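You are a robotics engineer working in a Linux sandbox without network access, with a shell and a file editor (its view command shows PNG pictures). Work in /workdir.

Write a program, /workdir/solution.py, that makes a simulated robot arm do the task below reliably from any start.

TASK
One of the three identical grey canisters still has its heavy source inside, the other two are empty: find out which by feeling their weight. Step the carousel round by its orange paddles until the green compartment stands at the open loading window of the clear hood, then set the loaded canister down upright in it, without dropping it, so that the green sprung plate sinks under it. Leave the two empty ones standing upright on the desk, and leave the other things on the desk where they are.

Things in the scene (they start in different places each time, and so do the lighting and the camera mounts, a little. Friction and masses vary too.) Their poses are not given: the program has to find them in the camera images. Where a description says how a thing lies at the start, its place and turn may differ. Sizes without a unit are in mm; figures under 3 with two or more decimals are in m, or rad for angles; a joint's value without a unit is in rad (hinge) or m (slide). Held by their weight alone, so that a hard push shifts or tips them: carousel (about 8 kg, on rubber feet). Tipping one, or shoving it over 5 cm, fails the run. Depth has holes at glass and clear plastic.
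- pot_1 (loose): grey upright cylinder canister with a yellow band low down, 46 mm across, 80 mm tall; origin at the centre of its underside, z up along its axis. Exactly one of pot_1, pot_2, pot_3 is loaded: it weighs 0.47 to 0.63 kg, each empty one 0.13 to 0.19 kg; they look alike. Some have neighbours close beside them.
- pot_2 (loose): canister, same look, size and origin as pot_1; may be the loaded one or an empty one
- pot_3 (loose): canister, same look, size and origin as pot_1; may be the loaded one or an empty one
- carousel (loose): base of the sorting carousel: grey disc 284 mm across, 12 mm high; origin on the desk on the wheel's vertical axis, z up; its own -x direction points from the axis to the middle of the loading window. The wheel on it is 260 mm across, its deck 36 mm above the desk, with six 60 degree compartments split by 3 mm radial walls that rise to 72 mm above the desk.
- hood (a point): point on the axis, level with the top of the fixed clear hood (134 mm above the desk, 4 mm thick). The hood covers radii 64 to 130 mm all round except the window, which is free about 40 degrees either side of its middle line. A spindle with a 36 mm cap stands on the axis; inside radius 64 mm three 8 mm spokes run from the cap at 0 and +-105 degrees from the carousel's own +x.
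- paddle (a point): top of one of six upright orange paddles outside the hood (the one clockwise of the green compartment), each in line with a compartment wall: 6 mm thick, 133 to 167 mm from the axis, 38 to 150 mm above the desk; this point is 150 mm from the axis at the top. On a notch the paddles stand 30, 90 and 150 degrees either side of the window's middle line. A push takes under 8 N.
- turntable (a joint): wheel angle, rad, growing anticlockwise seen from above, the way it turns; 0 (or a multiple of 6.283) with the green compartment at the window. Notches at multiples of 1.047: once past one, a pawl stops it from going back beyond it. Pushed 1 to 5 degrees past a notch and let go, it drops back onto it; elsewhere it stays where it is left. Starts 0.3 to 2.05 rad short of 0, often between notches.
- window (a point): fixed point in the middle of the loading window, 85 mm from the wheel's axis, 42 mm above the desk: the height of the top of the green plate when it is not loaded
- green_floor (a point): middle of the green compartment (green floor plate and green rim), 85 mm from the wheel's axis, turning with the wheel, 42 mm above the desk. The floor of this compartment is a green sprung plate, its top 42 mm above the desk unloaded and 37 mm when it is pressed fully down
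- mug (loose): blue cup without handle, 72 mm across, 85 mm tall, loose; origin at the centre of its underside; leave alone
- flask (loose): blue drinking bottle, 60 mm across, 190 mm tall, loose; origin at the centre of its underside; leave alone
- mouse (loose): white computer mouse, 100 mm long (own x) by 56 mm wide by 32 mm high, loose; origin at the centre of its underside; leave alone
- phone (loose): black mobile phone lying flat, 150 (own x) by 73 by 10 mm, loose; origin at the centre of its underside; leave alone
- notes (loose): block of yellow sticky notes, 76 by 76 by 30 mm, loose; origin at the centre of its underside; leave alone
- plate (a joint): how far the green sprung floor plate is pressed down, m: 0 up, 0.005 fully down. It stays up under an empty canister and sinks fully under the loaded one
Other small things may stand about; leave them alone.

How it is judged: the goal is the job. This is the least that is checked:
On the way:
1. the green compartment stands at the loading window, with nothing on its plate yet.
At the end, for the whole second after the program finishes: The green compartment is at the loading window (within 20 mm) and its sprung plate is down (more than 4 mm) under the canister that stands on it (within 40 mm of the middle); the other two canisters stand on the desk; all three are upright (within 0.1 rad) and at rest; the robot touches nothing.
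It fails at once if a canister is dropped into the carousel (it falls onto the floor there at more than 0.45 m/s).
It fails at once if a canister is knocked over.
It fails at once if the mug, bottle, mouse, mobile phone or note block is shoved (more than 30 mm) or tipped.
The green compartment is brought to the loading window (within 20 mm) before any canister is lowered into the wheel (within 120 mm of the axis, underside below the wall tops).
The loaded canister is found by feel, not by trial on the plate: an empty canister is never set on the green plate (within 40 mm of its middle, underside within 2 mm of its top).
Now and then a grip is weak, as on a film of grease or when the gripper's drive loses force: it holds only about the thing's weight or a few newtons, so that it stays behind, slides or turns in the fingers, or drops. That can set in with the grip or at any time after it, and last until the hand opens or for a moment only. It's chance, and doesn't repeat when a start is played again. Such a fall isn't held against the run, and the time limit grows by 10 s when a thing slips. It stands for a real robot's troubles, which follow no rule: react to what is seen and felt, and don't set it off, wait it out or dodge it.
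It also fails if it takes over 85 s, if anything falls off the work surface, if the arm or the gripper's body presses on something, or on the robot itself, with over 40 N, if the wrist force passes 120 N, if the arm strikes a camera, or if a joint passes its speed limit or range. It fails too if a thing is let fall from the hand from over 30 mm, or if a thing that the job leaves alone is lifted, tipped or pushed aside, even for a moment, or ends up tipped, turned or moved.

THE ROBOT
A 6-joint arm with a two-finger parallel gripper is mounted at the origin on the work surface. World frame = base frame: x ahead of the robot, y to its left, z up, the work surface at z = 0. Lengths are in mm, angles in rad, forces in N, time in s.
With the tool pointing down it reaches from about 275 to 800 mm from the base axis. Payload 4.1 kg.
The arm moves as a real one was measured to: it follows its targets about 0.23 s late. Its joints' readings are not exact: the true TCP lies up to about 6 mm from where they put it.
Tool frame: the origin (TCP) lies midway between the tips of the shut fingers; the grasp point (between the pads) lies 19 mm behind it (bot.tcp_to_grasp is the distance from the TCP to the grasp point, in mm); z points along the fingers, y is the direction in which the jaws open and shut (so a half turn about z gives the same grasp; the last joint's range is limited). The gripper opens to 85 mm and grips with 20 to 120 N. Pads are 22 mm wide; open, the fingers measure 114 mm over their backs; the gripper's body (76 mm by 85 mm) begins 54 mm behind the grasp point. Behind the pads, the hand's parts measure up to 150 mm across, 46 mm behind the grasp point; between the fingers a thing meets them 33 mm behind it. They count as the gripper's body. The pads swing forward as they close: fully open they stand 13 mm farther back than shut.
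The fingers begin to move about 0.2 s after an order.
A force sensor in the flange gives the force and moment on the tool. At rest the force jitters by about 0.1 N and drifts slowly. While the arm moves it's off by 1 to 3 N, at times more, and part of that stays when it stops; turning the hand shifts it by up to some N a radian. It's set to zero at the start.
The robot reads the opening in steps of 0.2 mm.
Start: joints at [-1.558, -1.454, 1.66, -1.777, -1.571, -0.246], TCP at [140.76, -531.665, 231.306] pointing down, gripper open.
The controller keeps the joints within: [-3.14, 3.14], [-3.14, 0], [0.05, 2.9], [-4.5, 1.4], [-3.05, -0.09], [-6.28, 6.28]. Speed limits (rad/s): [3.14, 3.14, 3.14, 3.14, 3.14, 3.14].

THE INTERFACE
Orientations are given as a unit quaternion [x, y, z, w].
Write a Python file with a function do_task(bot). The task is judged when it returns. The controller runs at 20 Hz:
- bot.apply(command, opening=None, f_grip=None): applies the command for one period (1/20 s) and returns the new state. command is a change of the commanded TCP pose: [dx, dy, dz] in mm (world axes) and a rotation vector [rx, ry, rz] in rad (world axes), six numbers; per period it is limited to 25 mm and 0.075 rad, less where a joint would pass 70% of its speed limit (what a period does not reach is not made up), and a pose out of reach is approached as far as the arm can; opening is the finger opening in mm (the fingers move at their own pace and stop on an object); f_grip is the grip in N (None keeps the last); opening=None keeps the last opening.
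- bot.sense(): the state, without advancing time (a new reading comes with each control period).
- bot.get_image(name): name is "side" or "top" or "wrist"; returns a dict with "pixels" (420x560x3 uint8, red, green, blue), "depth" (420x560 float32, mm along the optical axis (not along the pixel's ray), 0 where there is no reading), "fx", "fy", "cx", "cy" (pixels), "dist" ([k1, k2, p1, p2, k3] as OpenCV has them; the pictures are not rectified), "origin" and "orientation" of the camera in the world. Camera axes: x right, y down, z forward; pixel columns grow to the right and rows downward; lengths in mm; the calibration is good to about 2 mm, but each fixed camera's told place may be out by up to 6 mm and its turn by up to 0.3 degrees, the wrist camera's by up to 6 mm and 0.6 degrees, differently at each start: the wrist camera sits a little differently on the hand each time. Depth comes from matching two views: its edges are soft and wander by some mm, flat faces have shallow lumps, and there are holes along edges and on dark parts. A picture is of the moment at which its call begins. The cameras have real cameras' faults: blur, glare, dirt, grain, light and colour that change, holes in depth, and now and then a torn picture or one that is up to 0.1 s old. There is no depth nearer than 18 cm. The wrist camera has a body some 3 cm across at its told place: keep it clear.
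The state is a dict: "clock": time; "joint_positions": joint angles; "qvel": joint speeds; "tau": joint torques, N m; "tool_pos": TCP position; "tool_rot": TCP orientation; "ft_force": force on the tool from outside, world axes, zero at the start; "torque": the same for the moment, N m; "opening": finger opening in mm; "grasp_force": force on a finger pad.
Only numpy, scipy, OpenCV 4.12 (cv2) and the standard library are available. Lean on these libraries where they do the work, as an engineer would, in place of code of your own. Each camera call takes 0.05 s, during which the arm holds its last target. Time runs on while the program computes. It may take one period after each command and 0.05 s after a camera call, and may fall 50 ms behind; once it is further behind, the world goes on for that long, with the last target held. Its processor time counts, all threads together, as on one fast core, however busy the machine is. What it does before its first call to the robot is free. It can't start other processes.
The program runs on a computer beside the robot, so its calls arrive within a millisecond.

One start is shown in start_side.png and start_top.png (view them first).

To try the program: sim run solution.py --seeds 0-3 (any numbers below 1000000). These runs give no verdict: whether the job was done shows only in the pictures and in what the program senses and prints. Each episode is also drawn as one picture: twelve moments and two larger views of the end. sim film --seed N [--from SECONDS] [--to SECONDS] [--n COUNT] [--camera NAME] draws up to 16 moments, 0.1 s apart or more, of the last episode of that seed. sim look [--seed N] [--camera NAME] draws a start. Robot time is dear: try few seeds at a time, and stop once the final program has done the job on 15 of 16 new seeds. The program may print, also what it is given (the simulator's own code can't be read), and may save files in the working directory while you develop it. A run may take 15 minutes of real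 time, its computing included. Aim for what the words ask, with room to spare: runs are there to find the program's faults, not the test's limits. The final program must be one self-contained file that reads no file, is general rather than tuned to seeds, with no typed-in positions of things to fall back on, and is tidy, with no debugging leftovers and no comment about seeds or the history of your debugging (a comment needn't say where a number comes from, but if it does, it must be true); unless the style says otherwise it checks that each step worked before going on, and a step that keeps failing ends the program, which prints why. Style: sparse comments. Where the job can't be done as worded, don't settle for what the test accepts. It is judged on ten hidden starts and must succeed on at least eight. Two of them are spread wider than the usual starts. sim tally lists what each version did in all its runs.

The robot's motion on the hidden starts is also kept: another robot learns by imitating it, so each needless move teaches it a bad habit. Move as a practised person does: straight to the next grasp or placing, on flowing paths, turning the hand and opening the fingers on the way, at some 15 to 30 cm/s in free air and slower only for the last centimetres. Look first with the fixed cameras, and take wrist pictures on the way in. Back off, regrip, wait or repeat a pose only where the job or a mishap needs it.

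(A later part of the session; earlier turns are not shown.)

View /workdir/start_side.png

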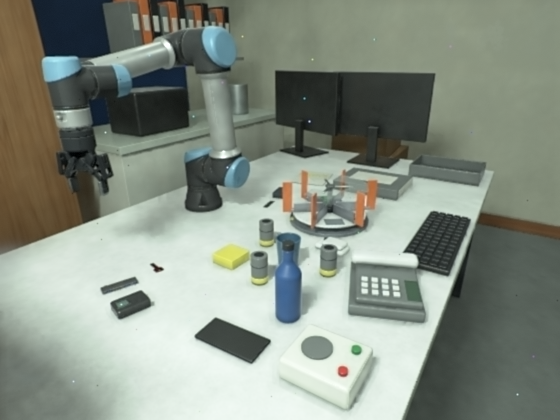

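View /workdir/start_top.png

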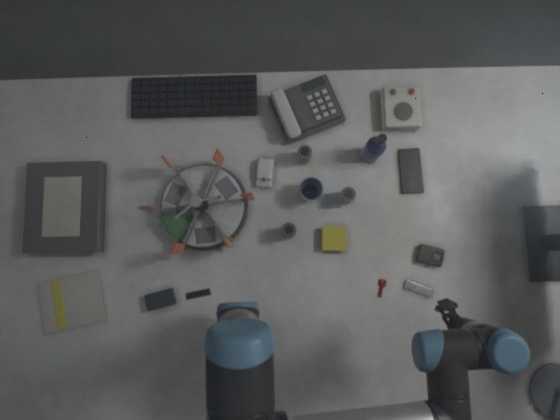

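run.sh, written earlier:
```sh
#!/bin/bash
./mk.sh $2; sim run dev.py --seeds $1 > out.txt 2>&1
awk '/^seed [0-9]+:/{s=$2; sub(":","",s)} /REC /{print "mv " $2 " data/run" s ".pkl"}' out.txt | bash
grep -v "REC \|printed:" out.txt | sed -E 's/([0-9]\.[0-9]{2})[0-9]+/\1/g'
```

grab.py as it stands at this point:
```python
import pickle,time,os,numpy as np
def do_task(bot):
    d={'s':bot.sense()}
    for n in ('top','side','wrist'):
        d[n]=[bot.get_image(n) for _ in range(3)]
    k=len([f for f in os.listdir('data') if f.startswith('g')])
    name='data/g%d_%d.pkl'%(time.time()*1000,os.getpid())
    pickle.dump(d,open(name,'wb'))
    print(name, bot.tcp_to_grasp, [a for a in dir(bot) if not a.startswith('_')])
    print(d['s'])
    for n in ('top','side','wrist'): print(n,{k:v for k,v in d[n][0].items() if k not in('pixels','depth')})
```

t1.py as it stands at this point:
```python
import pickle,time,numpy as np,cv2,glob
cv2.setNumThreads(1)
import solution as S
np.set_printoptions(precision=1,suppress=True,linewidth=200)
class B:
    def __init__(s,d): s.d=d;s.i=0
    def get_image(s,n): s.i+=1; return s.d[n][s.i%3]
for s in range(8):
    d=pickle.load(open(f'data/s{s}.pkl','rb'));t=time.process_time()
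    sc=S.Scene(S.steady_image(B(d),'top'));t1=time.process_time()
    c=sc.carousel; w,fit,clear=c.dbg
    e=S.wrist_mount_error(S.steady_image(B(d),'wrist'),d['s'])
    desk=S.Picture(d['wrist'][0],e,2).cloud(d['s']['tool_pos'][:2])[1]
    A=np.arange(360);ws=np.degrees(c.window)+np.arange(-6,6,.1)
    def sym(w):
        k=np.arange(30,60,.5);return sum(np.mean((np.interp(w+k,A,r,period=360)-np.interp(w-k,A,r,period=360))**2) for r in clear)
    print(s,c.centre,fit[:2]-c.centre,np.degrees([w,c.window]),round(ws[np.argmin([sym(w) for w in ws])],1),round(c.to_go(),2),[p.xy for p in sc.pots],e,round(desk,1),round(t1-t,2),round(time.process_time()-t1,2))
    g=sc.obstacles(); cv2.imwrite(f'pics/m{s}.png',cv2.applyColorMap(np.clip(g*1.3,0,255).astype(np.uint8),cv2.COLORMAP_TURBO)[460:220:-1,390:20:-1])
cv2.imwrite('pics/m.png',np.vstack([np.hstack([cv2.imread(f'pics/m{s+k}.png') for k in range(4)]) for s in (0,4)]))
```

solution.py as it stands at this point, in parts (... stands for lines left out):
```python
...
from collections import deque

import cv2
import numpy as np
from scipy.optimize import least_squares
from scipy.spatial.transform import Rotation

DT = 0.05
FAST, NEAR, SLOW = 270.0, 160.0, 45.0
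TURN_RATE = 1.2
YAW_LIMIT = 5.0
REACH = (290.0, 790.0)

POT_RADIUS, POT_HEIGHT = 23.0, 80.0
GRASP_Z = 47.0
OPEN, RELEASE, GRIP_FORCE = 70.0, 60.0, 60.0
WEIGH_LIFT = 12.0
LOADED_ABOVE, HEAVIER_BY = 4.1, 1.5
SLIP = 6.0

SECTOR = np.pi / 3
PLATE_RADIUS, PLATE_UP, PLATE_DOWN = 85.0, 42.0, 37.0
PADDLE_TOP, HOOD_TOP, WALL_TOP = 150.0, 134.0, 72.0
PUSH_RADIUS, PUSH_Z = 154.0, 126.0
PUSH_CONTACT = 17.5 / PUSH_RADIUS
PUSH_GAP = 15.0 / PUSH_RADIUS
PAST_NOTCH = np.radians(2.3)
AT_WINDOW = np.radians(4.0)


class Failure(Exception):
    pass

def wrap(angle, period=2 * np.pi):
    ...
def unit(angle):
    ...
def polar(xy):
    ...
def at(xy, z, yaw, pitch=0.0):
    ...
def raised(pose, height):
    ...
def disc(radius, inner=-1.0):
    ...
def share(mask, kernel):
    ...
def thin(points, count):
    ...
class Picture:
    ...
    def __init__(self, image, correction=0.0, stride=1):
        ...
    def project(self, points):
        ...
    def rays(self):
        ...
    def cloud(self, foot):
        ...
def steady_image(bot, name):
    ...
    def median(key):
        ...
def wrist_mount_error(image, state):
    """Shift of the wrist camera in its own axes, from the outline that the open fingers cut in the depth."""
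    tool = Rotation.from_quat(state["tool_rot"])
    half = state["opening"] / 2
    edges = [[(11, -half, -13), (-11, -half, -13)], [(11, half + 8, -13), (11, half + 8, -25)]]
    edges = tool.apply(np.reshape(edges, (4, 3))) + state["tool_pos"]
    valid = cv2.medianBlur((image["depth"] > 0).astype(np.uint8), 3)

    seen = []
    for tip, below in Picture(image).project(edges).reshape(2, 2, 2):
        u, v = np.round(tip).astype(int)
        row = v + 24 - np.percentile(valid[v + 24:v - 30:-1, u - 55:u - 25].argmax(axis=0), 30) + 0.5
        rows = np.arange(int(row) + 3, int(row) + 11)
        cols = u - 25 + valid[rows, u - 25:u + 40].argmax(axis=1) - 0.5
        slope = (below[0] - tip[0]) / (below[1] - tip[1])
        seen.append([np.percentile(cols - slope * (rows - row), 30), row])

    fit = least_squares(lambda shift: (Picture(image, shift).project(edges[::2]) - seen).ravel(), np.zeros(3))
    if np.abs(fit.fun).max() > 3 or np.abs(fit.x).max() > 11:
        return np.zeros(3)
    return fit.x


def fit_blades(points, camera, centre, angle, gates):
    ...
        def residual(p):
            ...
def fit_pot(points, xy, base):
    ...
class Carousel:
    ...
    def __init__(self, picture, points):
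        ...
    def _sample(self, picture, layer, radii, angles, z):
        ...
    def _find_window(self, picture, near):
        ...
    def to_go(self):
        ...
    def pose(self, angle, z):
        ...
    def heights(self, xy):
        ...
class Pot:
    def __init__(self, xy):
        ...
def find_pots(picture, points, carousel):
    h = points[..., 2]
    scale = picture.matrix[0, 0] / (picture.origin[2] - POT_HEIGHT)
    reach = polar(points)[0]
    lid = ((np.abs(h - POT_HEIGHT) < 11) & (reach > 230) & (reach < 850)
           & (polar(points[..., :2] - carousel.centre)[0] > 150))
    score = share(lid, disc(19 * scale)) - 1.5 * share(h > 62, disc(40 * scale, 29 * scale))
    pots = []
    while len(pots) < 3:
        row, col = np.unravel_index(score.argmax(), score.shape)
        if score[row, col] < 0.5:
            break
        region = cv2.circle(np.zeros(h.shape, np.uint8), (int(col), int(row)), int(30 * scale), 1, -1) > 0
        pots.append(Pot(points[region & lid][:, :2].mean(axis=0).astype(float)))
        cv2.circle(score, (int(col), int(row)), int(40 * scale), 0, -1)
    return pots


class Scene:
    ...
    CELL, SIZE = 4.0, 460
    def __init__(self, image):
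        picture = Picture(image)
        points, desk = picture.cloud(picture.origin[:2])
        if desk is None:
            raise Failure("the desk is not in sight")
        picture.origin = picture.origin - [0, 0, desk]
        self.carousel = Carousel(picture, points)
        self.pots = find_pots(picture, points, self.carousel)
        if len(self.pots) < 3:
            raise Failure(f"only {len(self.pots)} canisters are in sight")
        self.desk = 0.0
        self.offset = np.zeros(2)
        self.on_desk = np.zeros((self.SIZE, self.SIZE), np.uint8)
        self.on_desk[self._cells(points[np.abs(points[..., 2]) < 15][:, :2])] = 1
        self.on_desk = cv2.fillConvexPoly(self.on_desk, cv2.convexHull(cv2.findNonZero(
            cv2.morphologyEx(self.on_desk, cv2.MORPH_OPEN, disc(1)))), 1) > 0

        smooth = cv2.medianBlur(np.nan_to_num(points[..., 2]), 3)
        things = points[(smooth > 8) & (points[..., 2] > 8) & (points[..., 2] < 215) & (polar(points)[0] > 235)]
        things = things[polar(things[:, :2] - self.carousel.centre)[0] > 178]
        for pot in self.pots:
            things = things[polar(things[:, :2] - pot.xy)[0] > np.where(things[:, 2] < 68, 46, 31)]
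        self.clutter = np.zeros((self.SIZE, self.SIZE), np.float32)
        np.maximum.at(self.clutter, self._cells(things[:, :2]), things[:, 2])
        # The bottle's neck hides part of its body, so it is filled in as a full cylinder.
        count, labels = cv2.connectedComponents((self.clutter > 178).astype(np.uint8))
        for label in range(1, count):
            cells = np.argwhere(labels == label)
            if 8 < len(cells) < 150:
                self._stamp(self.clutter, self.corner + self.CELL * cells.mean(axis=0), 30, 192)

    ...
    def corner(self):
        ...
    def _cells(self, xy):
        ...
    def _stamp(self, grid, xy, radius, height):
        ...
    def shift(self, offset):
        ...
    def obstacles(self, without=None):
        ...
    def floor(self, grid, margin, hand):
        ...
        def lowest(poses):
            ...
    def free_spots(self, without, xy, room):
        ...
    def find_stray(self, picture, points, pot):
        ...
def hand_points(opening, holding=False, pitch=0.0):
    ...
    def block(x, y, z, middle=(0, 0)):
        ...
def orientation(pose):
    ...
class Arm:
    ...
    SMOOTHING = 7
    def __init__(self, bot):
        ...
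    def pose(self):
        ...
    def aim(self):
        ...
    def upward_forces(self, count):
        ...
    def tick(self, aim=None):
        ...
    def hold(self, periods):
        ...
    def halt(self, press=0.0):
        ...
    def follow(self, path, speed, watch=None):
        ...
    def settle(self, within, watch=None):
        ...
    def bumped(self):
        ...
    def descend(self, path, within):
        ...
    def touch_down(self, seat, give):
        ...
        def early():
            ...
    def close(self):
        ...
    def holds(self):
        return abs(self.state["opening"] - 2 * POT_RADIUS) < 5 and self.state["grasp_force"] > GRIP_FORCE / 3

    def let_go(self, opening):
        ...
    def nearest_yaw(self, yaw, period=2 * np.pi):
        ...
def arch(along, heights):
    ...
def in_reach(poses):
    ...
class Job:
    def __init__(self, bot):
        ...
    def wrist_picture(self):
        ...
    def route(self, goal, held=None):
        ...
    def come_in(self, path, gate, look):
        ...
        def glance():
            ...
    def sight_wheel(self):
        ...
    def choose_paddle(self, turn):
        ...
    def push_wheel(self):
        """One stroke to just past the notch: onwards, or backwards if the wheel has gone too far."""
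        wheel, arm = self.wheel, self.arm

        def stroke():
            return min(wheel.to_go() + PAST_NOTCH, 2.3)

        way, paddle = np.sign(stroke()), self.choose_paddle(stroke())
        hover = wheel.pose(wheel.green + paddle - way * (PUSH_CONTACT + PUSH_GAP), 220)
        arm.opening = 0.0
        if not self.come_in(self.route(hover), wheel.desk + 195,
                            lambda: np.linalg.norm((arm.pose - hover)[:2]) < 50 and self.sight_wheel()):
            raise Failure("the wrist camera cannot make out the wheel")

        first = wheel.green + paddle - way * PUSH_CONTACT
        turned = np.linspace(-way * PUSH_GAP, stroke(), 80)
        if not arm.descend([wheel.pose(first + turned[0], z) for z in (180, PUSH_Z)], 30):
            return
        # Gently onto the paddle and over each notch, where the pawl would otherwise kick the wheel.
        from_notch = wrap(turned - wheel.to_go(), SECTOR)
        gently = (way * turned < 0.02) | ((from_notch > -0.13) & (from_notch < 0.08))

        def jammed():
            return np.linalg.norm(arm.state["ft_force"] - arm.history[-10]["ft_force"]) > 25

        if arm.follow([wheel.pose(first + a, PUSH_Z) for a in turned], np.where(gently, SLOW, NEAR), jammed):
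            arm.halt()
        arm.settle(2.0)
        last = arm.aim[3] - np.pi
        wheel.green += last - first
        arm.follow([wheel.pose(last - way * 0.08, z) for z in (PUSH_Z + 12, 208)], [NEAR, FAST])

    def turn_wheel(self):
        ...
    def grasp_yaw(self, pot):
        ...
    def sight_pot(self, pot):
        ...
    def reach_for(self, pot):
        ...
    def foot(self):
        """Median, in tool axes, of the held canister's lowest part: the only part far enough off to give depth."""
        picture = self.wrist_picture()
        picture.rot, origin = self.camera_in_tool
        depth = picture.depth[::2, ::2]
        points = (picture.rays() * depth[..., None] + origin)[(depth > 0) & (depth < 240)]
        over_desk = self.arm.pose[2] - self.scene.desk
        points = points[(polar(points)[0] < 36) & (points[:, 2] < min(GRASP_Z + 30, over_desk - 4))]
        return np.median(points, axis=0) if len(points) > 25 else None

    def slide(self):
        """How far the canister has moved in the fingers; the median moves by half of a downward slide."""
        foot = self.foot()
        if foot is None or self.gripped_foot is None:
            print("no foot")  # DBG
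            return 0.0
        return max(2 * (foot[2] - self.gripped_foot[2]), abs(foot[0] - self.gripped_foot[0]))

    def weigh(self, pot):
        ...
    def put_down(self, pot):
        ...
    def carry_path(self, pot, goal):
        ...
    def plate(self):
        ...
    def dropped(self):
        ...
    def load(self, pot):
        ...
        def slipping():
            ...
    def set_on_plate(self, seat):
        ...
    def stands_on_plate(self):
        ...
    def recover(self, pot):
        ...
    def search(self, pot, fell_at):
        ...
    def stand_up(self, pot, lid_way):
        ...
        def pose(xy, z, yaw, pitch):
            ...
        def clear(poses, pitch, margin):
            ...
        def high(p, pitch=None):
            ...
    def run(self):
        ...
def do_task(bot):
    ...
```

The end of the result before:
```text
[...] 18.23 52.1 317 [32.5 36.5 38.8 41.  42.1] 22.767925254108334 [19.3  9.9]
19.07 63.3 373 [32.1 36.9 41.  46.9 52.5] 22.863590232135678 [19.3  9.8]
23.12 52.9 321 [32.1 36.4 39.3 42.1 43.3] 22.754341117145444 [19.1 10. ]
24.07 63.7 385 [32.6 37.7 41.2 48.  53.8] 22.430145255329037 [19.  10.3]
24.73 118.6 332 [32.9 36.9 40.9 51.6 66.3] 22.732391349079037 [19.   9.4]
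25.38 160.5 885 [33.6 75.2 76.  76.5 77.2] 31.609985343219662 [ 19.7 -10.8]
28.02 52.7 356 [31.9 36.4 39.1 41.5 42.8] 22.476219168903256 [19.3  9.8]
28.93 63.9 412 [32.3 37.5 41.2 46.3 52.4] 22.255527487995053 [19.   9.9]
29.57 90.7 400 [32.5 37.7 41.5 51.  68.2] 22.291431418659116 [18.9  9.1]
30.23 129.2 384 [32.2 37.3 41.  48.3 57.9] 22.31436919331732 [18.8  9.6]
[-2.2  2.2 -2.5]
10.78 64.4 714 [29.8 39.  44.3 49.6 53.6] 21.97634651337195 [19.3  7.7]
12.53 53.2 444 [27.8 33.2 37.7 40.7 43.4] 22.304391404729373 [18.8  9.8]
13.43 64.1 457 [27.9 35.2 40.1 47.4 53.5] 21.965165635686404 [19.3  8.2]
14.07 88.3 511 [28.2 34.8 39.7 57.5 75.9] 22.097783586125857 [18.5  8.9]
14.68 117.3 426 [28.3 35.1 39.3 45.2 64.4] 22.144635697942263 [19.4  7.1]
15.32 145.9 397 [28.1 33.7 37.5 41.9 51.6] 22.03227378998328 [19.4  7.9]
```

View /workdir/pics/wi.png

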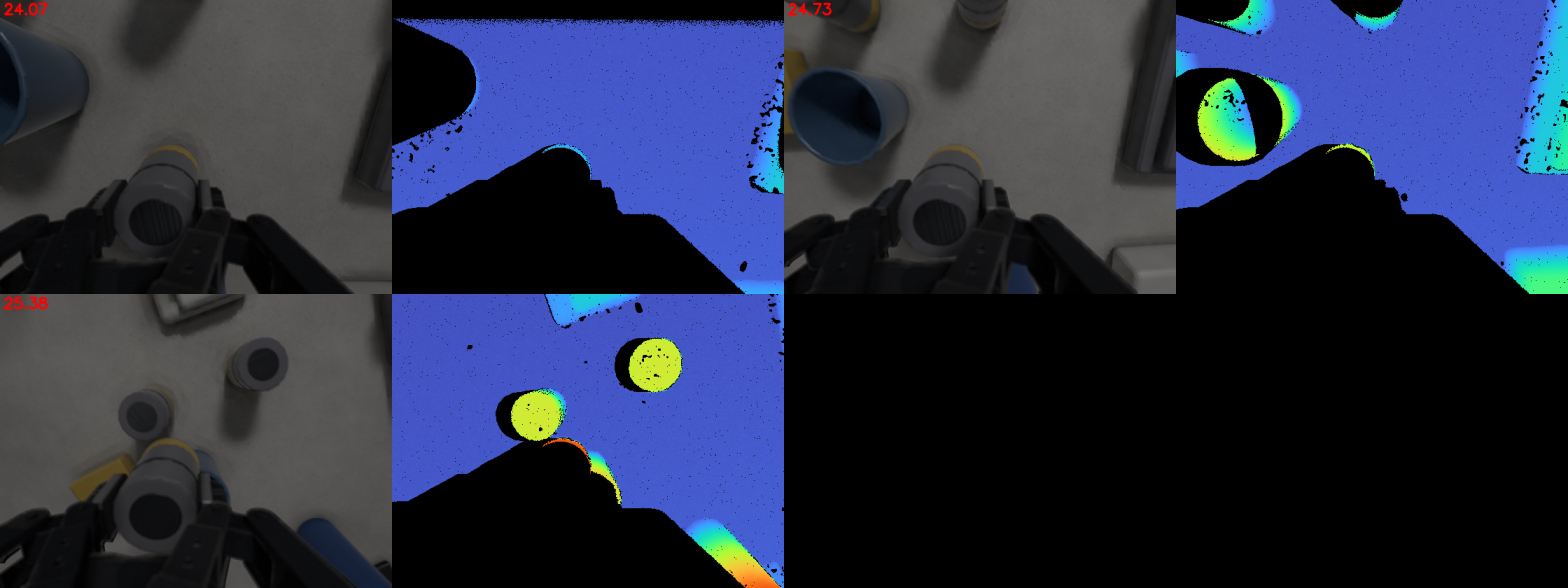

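```bash
cd /workdir; python3 - <<'E'
s=open('solution.py').read()
def rep(a,b):
    global s
    assert a in s,a
    s=s.replace(a,b)
rep("min(GRASP_Z + 30, over_desk - 4)","min(GRASP_Z + 16, over_desk - 4)")
rep("return max(2 * (foot[2] - self.gripped_foot[2]), abs(foot[0] - self.gripped_foot[0]))","return max(2 * (foot[2] - self.gripped_foot[2]) - 1, abs(foot[0] - self.gripped_foot[0]))")
rep("(from_notch > -0.13) & (from_notch < 0.08)","(from_notch > -0.11) & (from_notch < 0.18)")
rep('["ft_force"]) > 25','["ft_force"]) > 35')
rep("FAST, NEAR, SLOW = 270.0, 160.0, 45.0","FAST, NEAR, SLOW = 270.0, 160.0, 42.0")
rep("> GRIP_FORCE / 3","> 0.75 * GRIP_FORCE")
rep("LOADED_ABOVE, HEAVIER_BY = 4.1, 1.5","LOADED_ABOVE, HEAVIER_BY = 4.0, 1.5")
rep("PAST_NOTCH = np.radians(2.3)","PAST_NOTCH = np.radians(2.5)")
rep("""        np.maximum.at(self.clutter, self._cells(things[:, :2]), things[:, 2])
""","""        np.maximum.at(self.clutter, self._cells(things[:, :2]), things[:, 2])
        green = cv2.medianBlur(picture.pixels[..., 1], 3)
        flat = (green < 0.55 * np.median(green[np.abs(smooth) < 4])) & (np.abs(points[..., 2]) < 20)
        np.maximum.at(self.clutter, self._cells(points[flat][:, :2]), 8.0)
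""")
rep("    score = share(lid, disc(19 * scale)) - 1.5","    middle = disc(19 * scale)\n    score = share(lid, middle) / np.maximum(share(np.isfinite(h), middle), 0.5) - 1.5")
rep("        pots.append(","        print('score', score[row, col])  # DBG\n        pots.append(")
open('solution.py','w').write(s)
E
cat > grab.py <<'E'
import pickle,time,os
def do_task(bot):
    d={'s':bot.sense(),'top':[bot.get_image('top') for _ in range(3)],'wrist':[bot.get_image('wrist') for _ in range(3)]}
    name='data/g%d_%d.pkl'%(time.time()*1000,os.getpid())
    pickle.dump(d,open(name,'wb')); print('REC',name)
E
sim run grab.py --seeds 8-31 > out.txt; awk '/^seed [0-9]+:/{s=$2; sub(":","",s)} /REC /{print "mv " $2 " data/s" s ".pkl"}' out.txt | bash
cat > t1.py <<'E'
import pickle,time,numpy as np,cv2,glob,io,contextlib
import solution as S
np.set_printoptions(precision=1,suppress=True,linewidth=200)
class B:
    def __init__(s,d): s.d=d;s.i=0
    def get_image(s,n): s.i+=1; return s.d[n][s.i%3]
T=[]
for s in range(8,32):
    d=pickle.load(open(f'data/s{s}.pkl','rb'));f=io.StringIO()
    with contextlib.redirect_stdout(f): sc=S.Scene(S.steady_image(B(d),'top'))
    c=sc.carousel
    e=S.wrist_mount_error(S.steady_image(B(d),'wrist'),d['s'])
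    desk=S.Picture(d['wrist'][0],e,2).cloud(d['s']['tool_pos'][:2])[1]
    room=[]
    for pot in sc.pots:
        P=np.array([S.at(pot.xy,0,y) for y in np.radians(np.arange(0,360,7.5))]);g=sc.obstacles(pot)
        r=sum(4*(sc.floor(g,m,S.hand_points(70))(P)<39) for m in range(0,28,4));room.append((int(r.max()),int((r==r.max()).sum())))
    print(s,c.centre,round(np.degrees(c.window)),round(c.to_go(),2),[round(float(x),2) for x in f.getvalue().split()[1::2]],room,e,round(desk,1))
    im=d['top'][0];p=S.Picture(im);px=im['pixels'][...,::-1].astype(float);px=np.clip(px/np.median(px)*130,0,255).astype(np.uint8)
    for pot in sc.pots: cv2.circle(px,tuple(p.project([*pot.xy,80])[0].round().astype(int).tolist()),10,(0,0,255))
    for a,z,col in((c.window,134,(255,0,0)),(c.green,42,(0,255,255))):
        u=p.project([[*c.centre,z],[*(c.centre+130*S.unit(a)),z]]).round().astype(int).tolist();cv2.line(px,u[0],u[1],col)
    T.append(px[90:300,90:460])
cv2.imwrite('pics/m.png',np.vstack([np.hstack(T[i:i+4]) for i in range(0,24,4)]))
E
python3 t1.py
```

View /workdir/pics/m.png

```text
8 [556.  173.7] 224 0.54 [1.0, 1.0, 0.99] [(28, 1), (28, 24), (28, 24)] [ 1.8 -4.6 -1.3] 4.6
9 [603.  215.8] 209 0.8 [1.0, 1.0, 0.99] [(28, 47), (28, 48), (28, 48)] [-2.7 -3.1 -0.2] 4.9
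10 [598.3  90.8] 160 1.14 [1.0, 1.0, 1.0] [(28, 32), (28, 5), (28, 30)] [ 3.7 -5.6 -5.9] 4.4
11 [538.3  92.2] 146 1.79 [1.0, 0.98, 0.98] [(28, 32), (28, 22), (28, 30)] [-2.  -6.8 -5.4] 5.5
12 [595.9 218.7] 185 1.44 [1.0, 0.99, 0.98] [(28, 48), (28, 48), (28, 48)] [-0.  -1.8  2.8] 4.5
13 [519.8 128.7] 215 1.22 [1.0, 0.99, 0.96] [(28, 8), (28, 24), (28, 20)] [-3.6 -3.5  1.3] 4.6
14 [605.3 236.3] 204 1.15 [1.0, 1.0, 1.0] [(28, 6), (28, 48), (28, 11)] [-2.  -5.5 -0.6] 3.8
15 [564.2 191.5] 150 1.03 [1.0, 0.98, 0.98] [(28, 40), (28, 20), (28, 48)] [ 5.3 -3.   2. ] 5.4
16 [510.8 101.4] 193 1.04 [1.0, 1.0, 0.96] [(28, 46), (28, 28), (12, 8)] [ 0.8 -6.7 -0.1] 4.5
17 [590.4 171.6] 193 0.8 [1.0, 0.98, 0.98] [(28, 48), (28, 48), (28, 20)] [ 0.5 -0.1  3.2] 5.3
18 [557.1 176.3] 188 1.8 [1.0, 1.0, 0.99] [(28, 1), (28, 24), (28, 30)] [-1.5 -7.1  1.8] 3.7
19 [506.2 263.6] 160 1.49 [1.0, 1.0, 1.0] [(28, 48), (28, 16), (28, 32)] [ 2.7 -4.3 -2.1] 5.3
20 [589.4 133.5] 170 1.52 [1.0, 1.0, 0.98] [(28, 6), (28, 42), (28, 25)] [-0.7 -3.2  0.5] 5.3
21 [595.3 228.8] 171 1.05 [1.0, 0.98, 0.98] [(28, 24), (28, 18), (28, 6)] [-0.9 -1.3 -0.3] 4.8
22 [556.9 186.6] 212 1.23 [1.0, 0.99, 0.99] [(28, 48), (28, 30), (28, 32)] [-1.1 -4.4 -4.2] 4.7
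23 [582.3 206.9] 231 1.8 [1.0, 1.0, 1.0] [(28, 48), (28, 48), (28, 18)] [-1.  -5.3  2.8] 5.2
24 [542.5 259.1] 186 1.04 [1.0, 1.0, 0.99] [(28, 48), (28, 48), (28, 48)] [ 4.5  2.2 -2.6] 5.8
25 [567.7 161.2] 166 2.07 [1.0, 1.0, 0.99] [(28, 48), (28, 28), (28, 48)] [ 3.6 -5.7 -1.9] 4.9
26 [591.9 257.9] 205 0.6 [1.0, 1.0, 0.98] [(28, 48), (28, 48), (28, 48)] [ 0.8 -7.5 -1.1] 4.7
27 [526.  184.4] 212 0.43 [1.0, 1.0, 0.97] [(28, 30), (28, 48), (28, 24)] [-4.1 -2.  -3.5] 3.7
28 [546.2 205.4] 208 0.81 [1.0, 1.0, 0.99] [(28, 48), (28, 48), (28, 4)] [ 2.3  0.4 -3.4] 4.8
29 [526.6 167.7] 207 1.32 [1.0, 0.99, 0.98] [(28, 45), (28, 2), (28, 22)] [-0.9 -7.   0.5] 5.0
30 [550.5 202. ] 197 0.69 [1.0, 0.98, 0.96] [(28, 48), (28, 11), (28, 48)] [-0.5 -5.6 -4.6] 4.5
31 [585.5 116.8] 183 1.63 [1.0, 1.0, 1.0] [(24, 3), (28, 40), (28, 48)] [-5.   0.2 -0. ] 3.9
```

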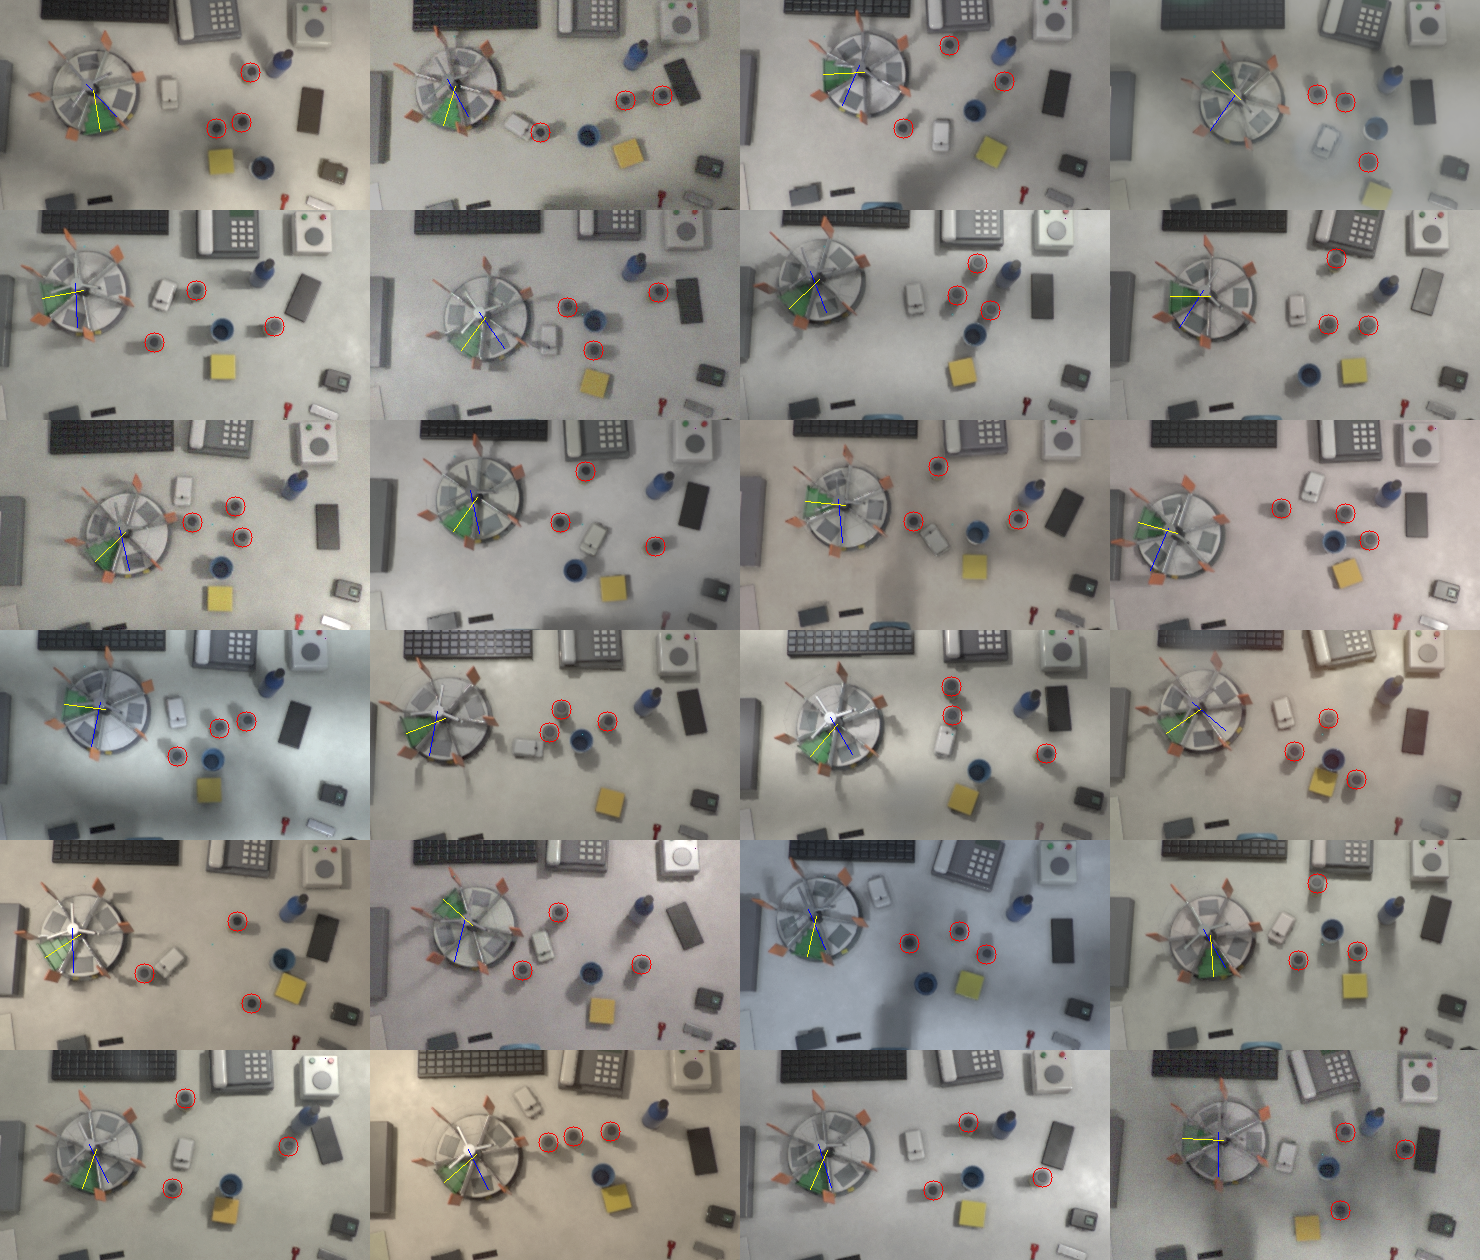

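```bash
cd /workdir; sed -i 's/edges = \[\[(11, -half, -13), (-11, -half, -13)\], \[(11, half + 8, -13), (11, half + 8, -25)\]\]/edges = [[(9.5, -half, -13), (-9.5, -half, -13)], [(9.5, half + 8, -13), (9.5, half + 8, -25)]]/; /print(.score/d' solution.py; grep -n "edges = " solution.py; ./run.sh 16,18,8,29
```

```text
130:    edges = [[(9.5, -half, -13), (-9.5, -half, -13)], [(9.5, half + 8, -13), (9.5, half + 8, -25)]]
131:    edges = tool.apply(np.reshape(edges, (4, 3))) + state["tool_pos"]
seed 16: ran (20.99 s, 0.09 s of it while the program computed)
  peaks (forces smoothed over 0.04 s; joint_speed as a share of its limit): {'wrist_N': 10.7, 'joint_speed': 0.42}
    mount [ 0.7 -5.1  0.7] 4.15 togo 1.04 192.77 [510.7 101.4]
    sight wheel 2.84 None 3.08
    sight wheel 2.94 (array([ 7.4, -0.4]), -0.15, -59.81) 3.12
    sight wheel 6.99 (array([-0. ,  1.9]), -2.40, 0.09) 4.13
    yaw 82.49 12.0 12.0
    sight pot 7.69 [  1.  -10.5] 165.95 [ 5.4  1.4 80.6] 4.18
    weight 10.09 1.85 0.56 44.37 61.20
    put down 10.89 1.18
    yaw 82.49 28.0 28.0
    sight pot 12.44 [  4.2 -13.6] 147.03 [-2.7  0.5 80.6] 4.87
    weight 14.89 6.10 0.76 44.37 61.85
    carry 15.54 [ 547.6 -215.7   95.9    1.3   -0. ] 1.33 44.37 61.86
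    carry 16.19 [ 429.9 -121.6  139.     0.8    0. ] 1.43 44.37 61.86
    carry 16.84 [355.4   8.5 148.8   0.3   0. ] 1.70 44.37 61.85
    on plate 18.49 0.84 0.84 2.85
    placed 19.64 [ -1.7  -1.6 117.8]
    The loaded canister stands on the sunken green plate.
seed 18: ran (17.63 s, 0.08 s of it while the program computed)
  peaks (forces smoothed over 0.04 s; joint_speed as a share of its limit): {'wrist_N': 9.38, 'joint_speed': 0.54}
    mount [-1.4 -5.7  1.9] 4.10 togo 1.80 188.32 [557.  176.4]
    sight wheel 3.58 (array([-0.7, -6.1]), -0.23, -103.50) 3.38
    sight wheel 8.73 (array([0.6, 2.2]), -1.93, 0.56) 4.14
    yaw 90.0 28.0 28.0
    sight pot 9.53 [ -9. -10.] 163.62 [ 2.9 -0.7 80.4] 3.83
    weight 11.98 5.64 1.46 44.37 61.66
    carry 12.63 [468.8 -25.7  90.5   1.3  -0. ] 0.83 44.37 61.62
    carry 13.28 [373.3  70.  127.8   0.7   0. ] 0.54 44.37 61.65
    on plate 15.13 0.84 0.84 3.45
    placed 16.28 [ -1.1  -1.2 117.8]
    The loaded canister stands on the sunken green plate.
seed 8: ran (25.55 s, 0.1 s of it while the program computed)
  peaks (forces smoothed over 0.04 s; joint_speed as a share of its limit): {'wrist_N': 9.89, 'joint_speed': 0.37}
    mount [ 1.8 -3.1 -0.9] 4.56 togo 0.54 224.55 [556.  173.6]
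    sight wheel 3.15 None 3.70
    sight wheel 3.25 (array([4.2, 0.8]), -0.16, -31.33) 3.75
    sight wheel 6.45 (array([-0.,  2.]), -3.30, -0.80) 4.28
    yaw 67.5 28.0 28.0
    sight pot 7.85 [ -3.5 -13.5] 152.15 [ 0.9 -0.5 80.4] 4.25
    weight 10.25 2.08 0.86 44.6 61.21
    put down 11.1 0.77
    yaw 67.5 28.0 28.0
    sight pot 12.35 [  3.9 -15.9] 141.98 [ 1.  -0.  80.5] 4.66
    weight 14.75 2.32 1.21 44.37 61.17
    put down 15.6 0.77
    yaw 105.00 28.0 28.0
    sight pot 16.85 [ 69.1 -10.6] 140.66 [ 0.3 -1.6 80.5] 5.82
    weight 19.4 5.80 0.86 44.37 61.73
    carry 20.05 [ 593.9 -278.9   87.1    1.7   -0. ] 0.14 44.37 61.71
    carry 20.7 [ 505.8 -152.1  115.3    1.3   -0. ] 0.49 44.37 61.72
    carry 21.35 [453.3  -4.4 141.1   0.9   0. ] 0.59 44.37 61.73
    on plate 23.05 0.79 0.79 3.25
    placed 24.2 [  1.2  -0.4 117.6]
    The loaded canister stands on the sunken green plate.
seed 29: ran (16.74 s, 0.09 s of it while the program computed)
  peaks (forces smoothed over 0.04 s; joint_speed as a share of its limit): {'wrist_N': 10.29, 'joint_speed': 0.52}
    mount [-0.9 -5.6  0.6] 5.28 togo 1.32 206.55 [526.6 167.7]
    sight wheel 3.09 None 4.29
    sight wheel 3.19 (array([ 2.9, -2. ]), 0.26, -75.59) 4.35
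    sight wheel 7.89 (array([-1.3, -0.6]), -2.34, 0.15) 5.34
    yaw 105.00 28.0 28.0
    sight pot 8.69 [ -4.4 -13.8] 164.26 [ 3.7  2.9 80.2] 5.24
    weight 11.14 6.02 0.32 44.37 61.75
    carry 11.79 [512.  -50.7  93.9   1.6  -0. ] 1.28 44.37 61.73
    carry 12.44 [385.7  15.4 132.6   0.9   0. ] 0.73 44.37 61.72
    on plate 14.24 0.80 0.80 3.55
    placed 15.39 [ -1.3  -1.4 117.4]
    The loaded canister stands on the sunken green plate.
seed 8 drawn, picture: /workdir/pics/film_43_8.png
seed 16 drawn, picture: /workdir/pics/film_43_16.png
seed 18 drawn, picture: /workdir/pics/film_43_18.png
seed 29 drawn, picture: /workdir/pics/film_43_29.png
4 run
```

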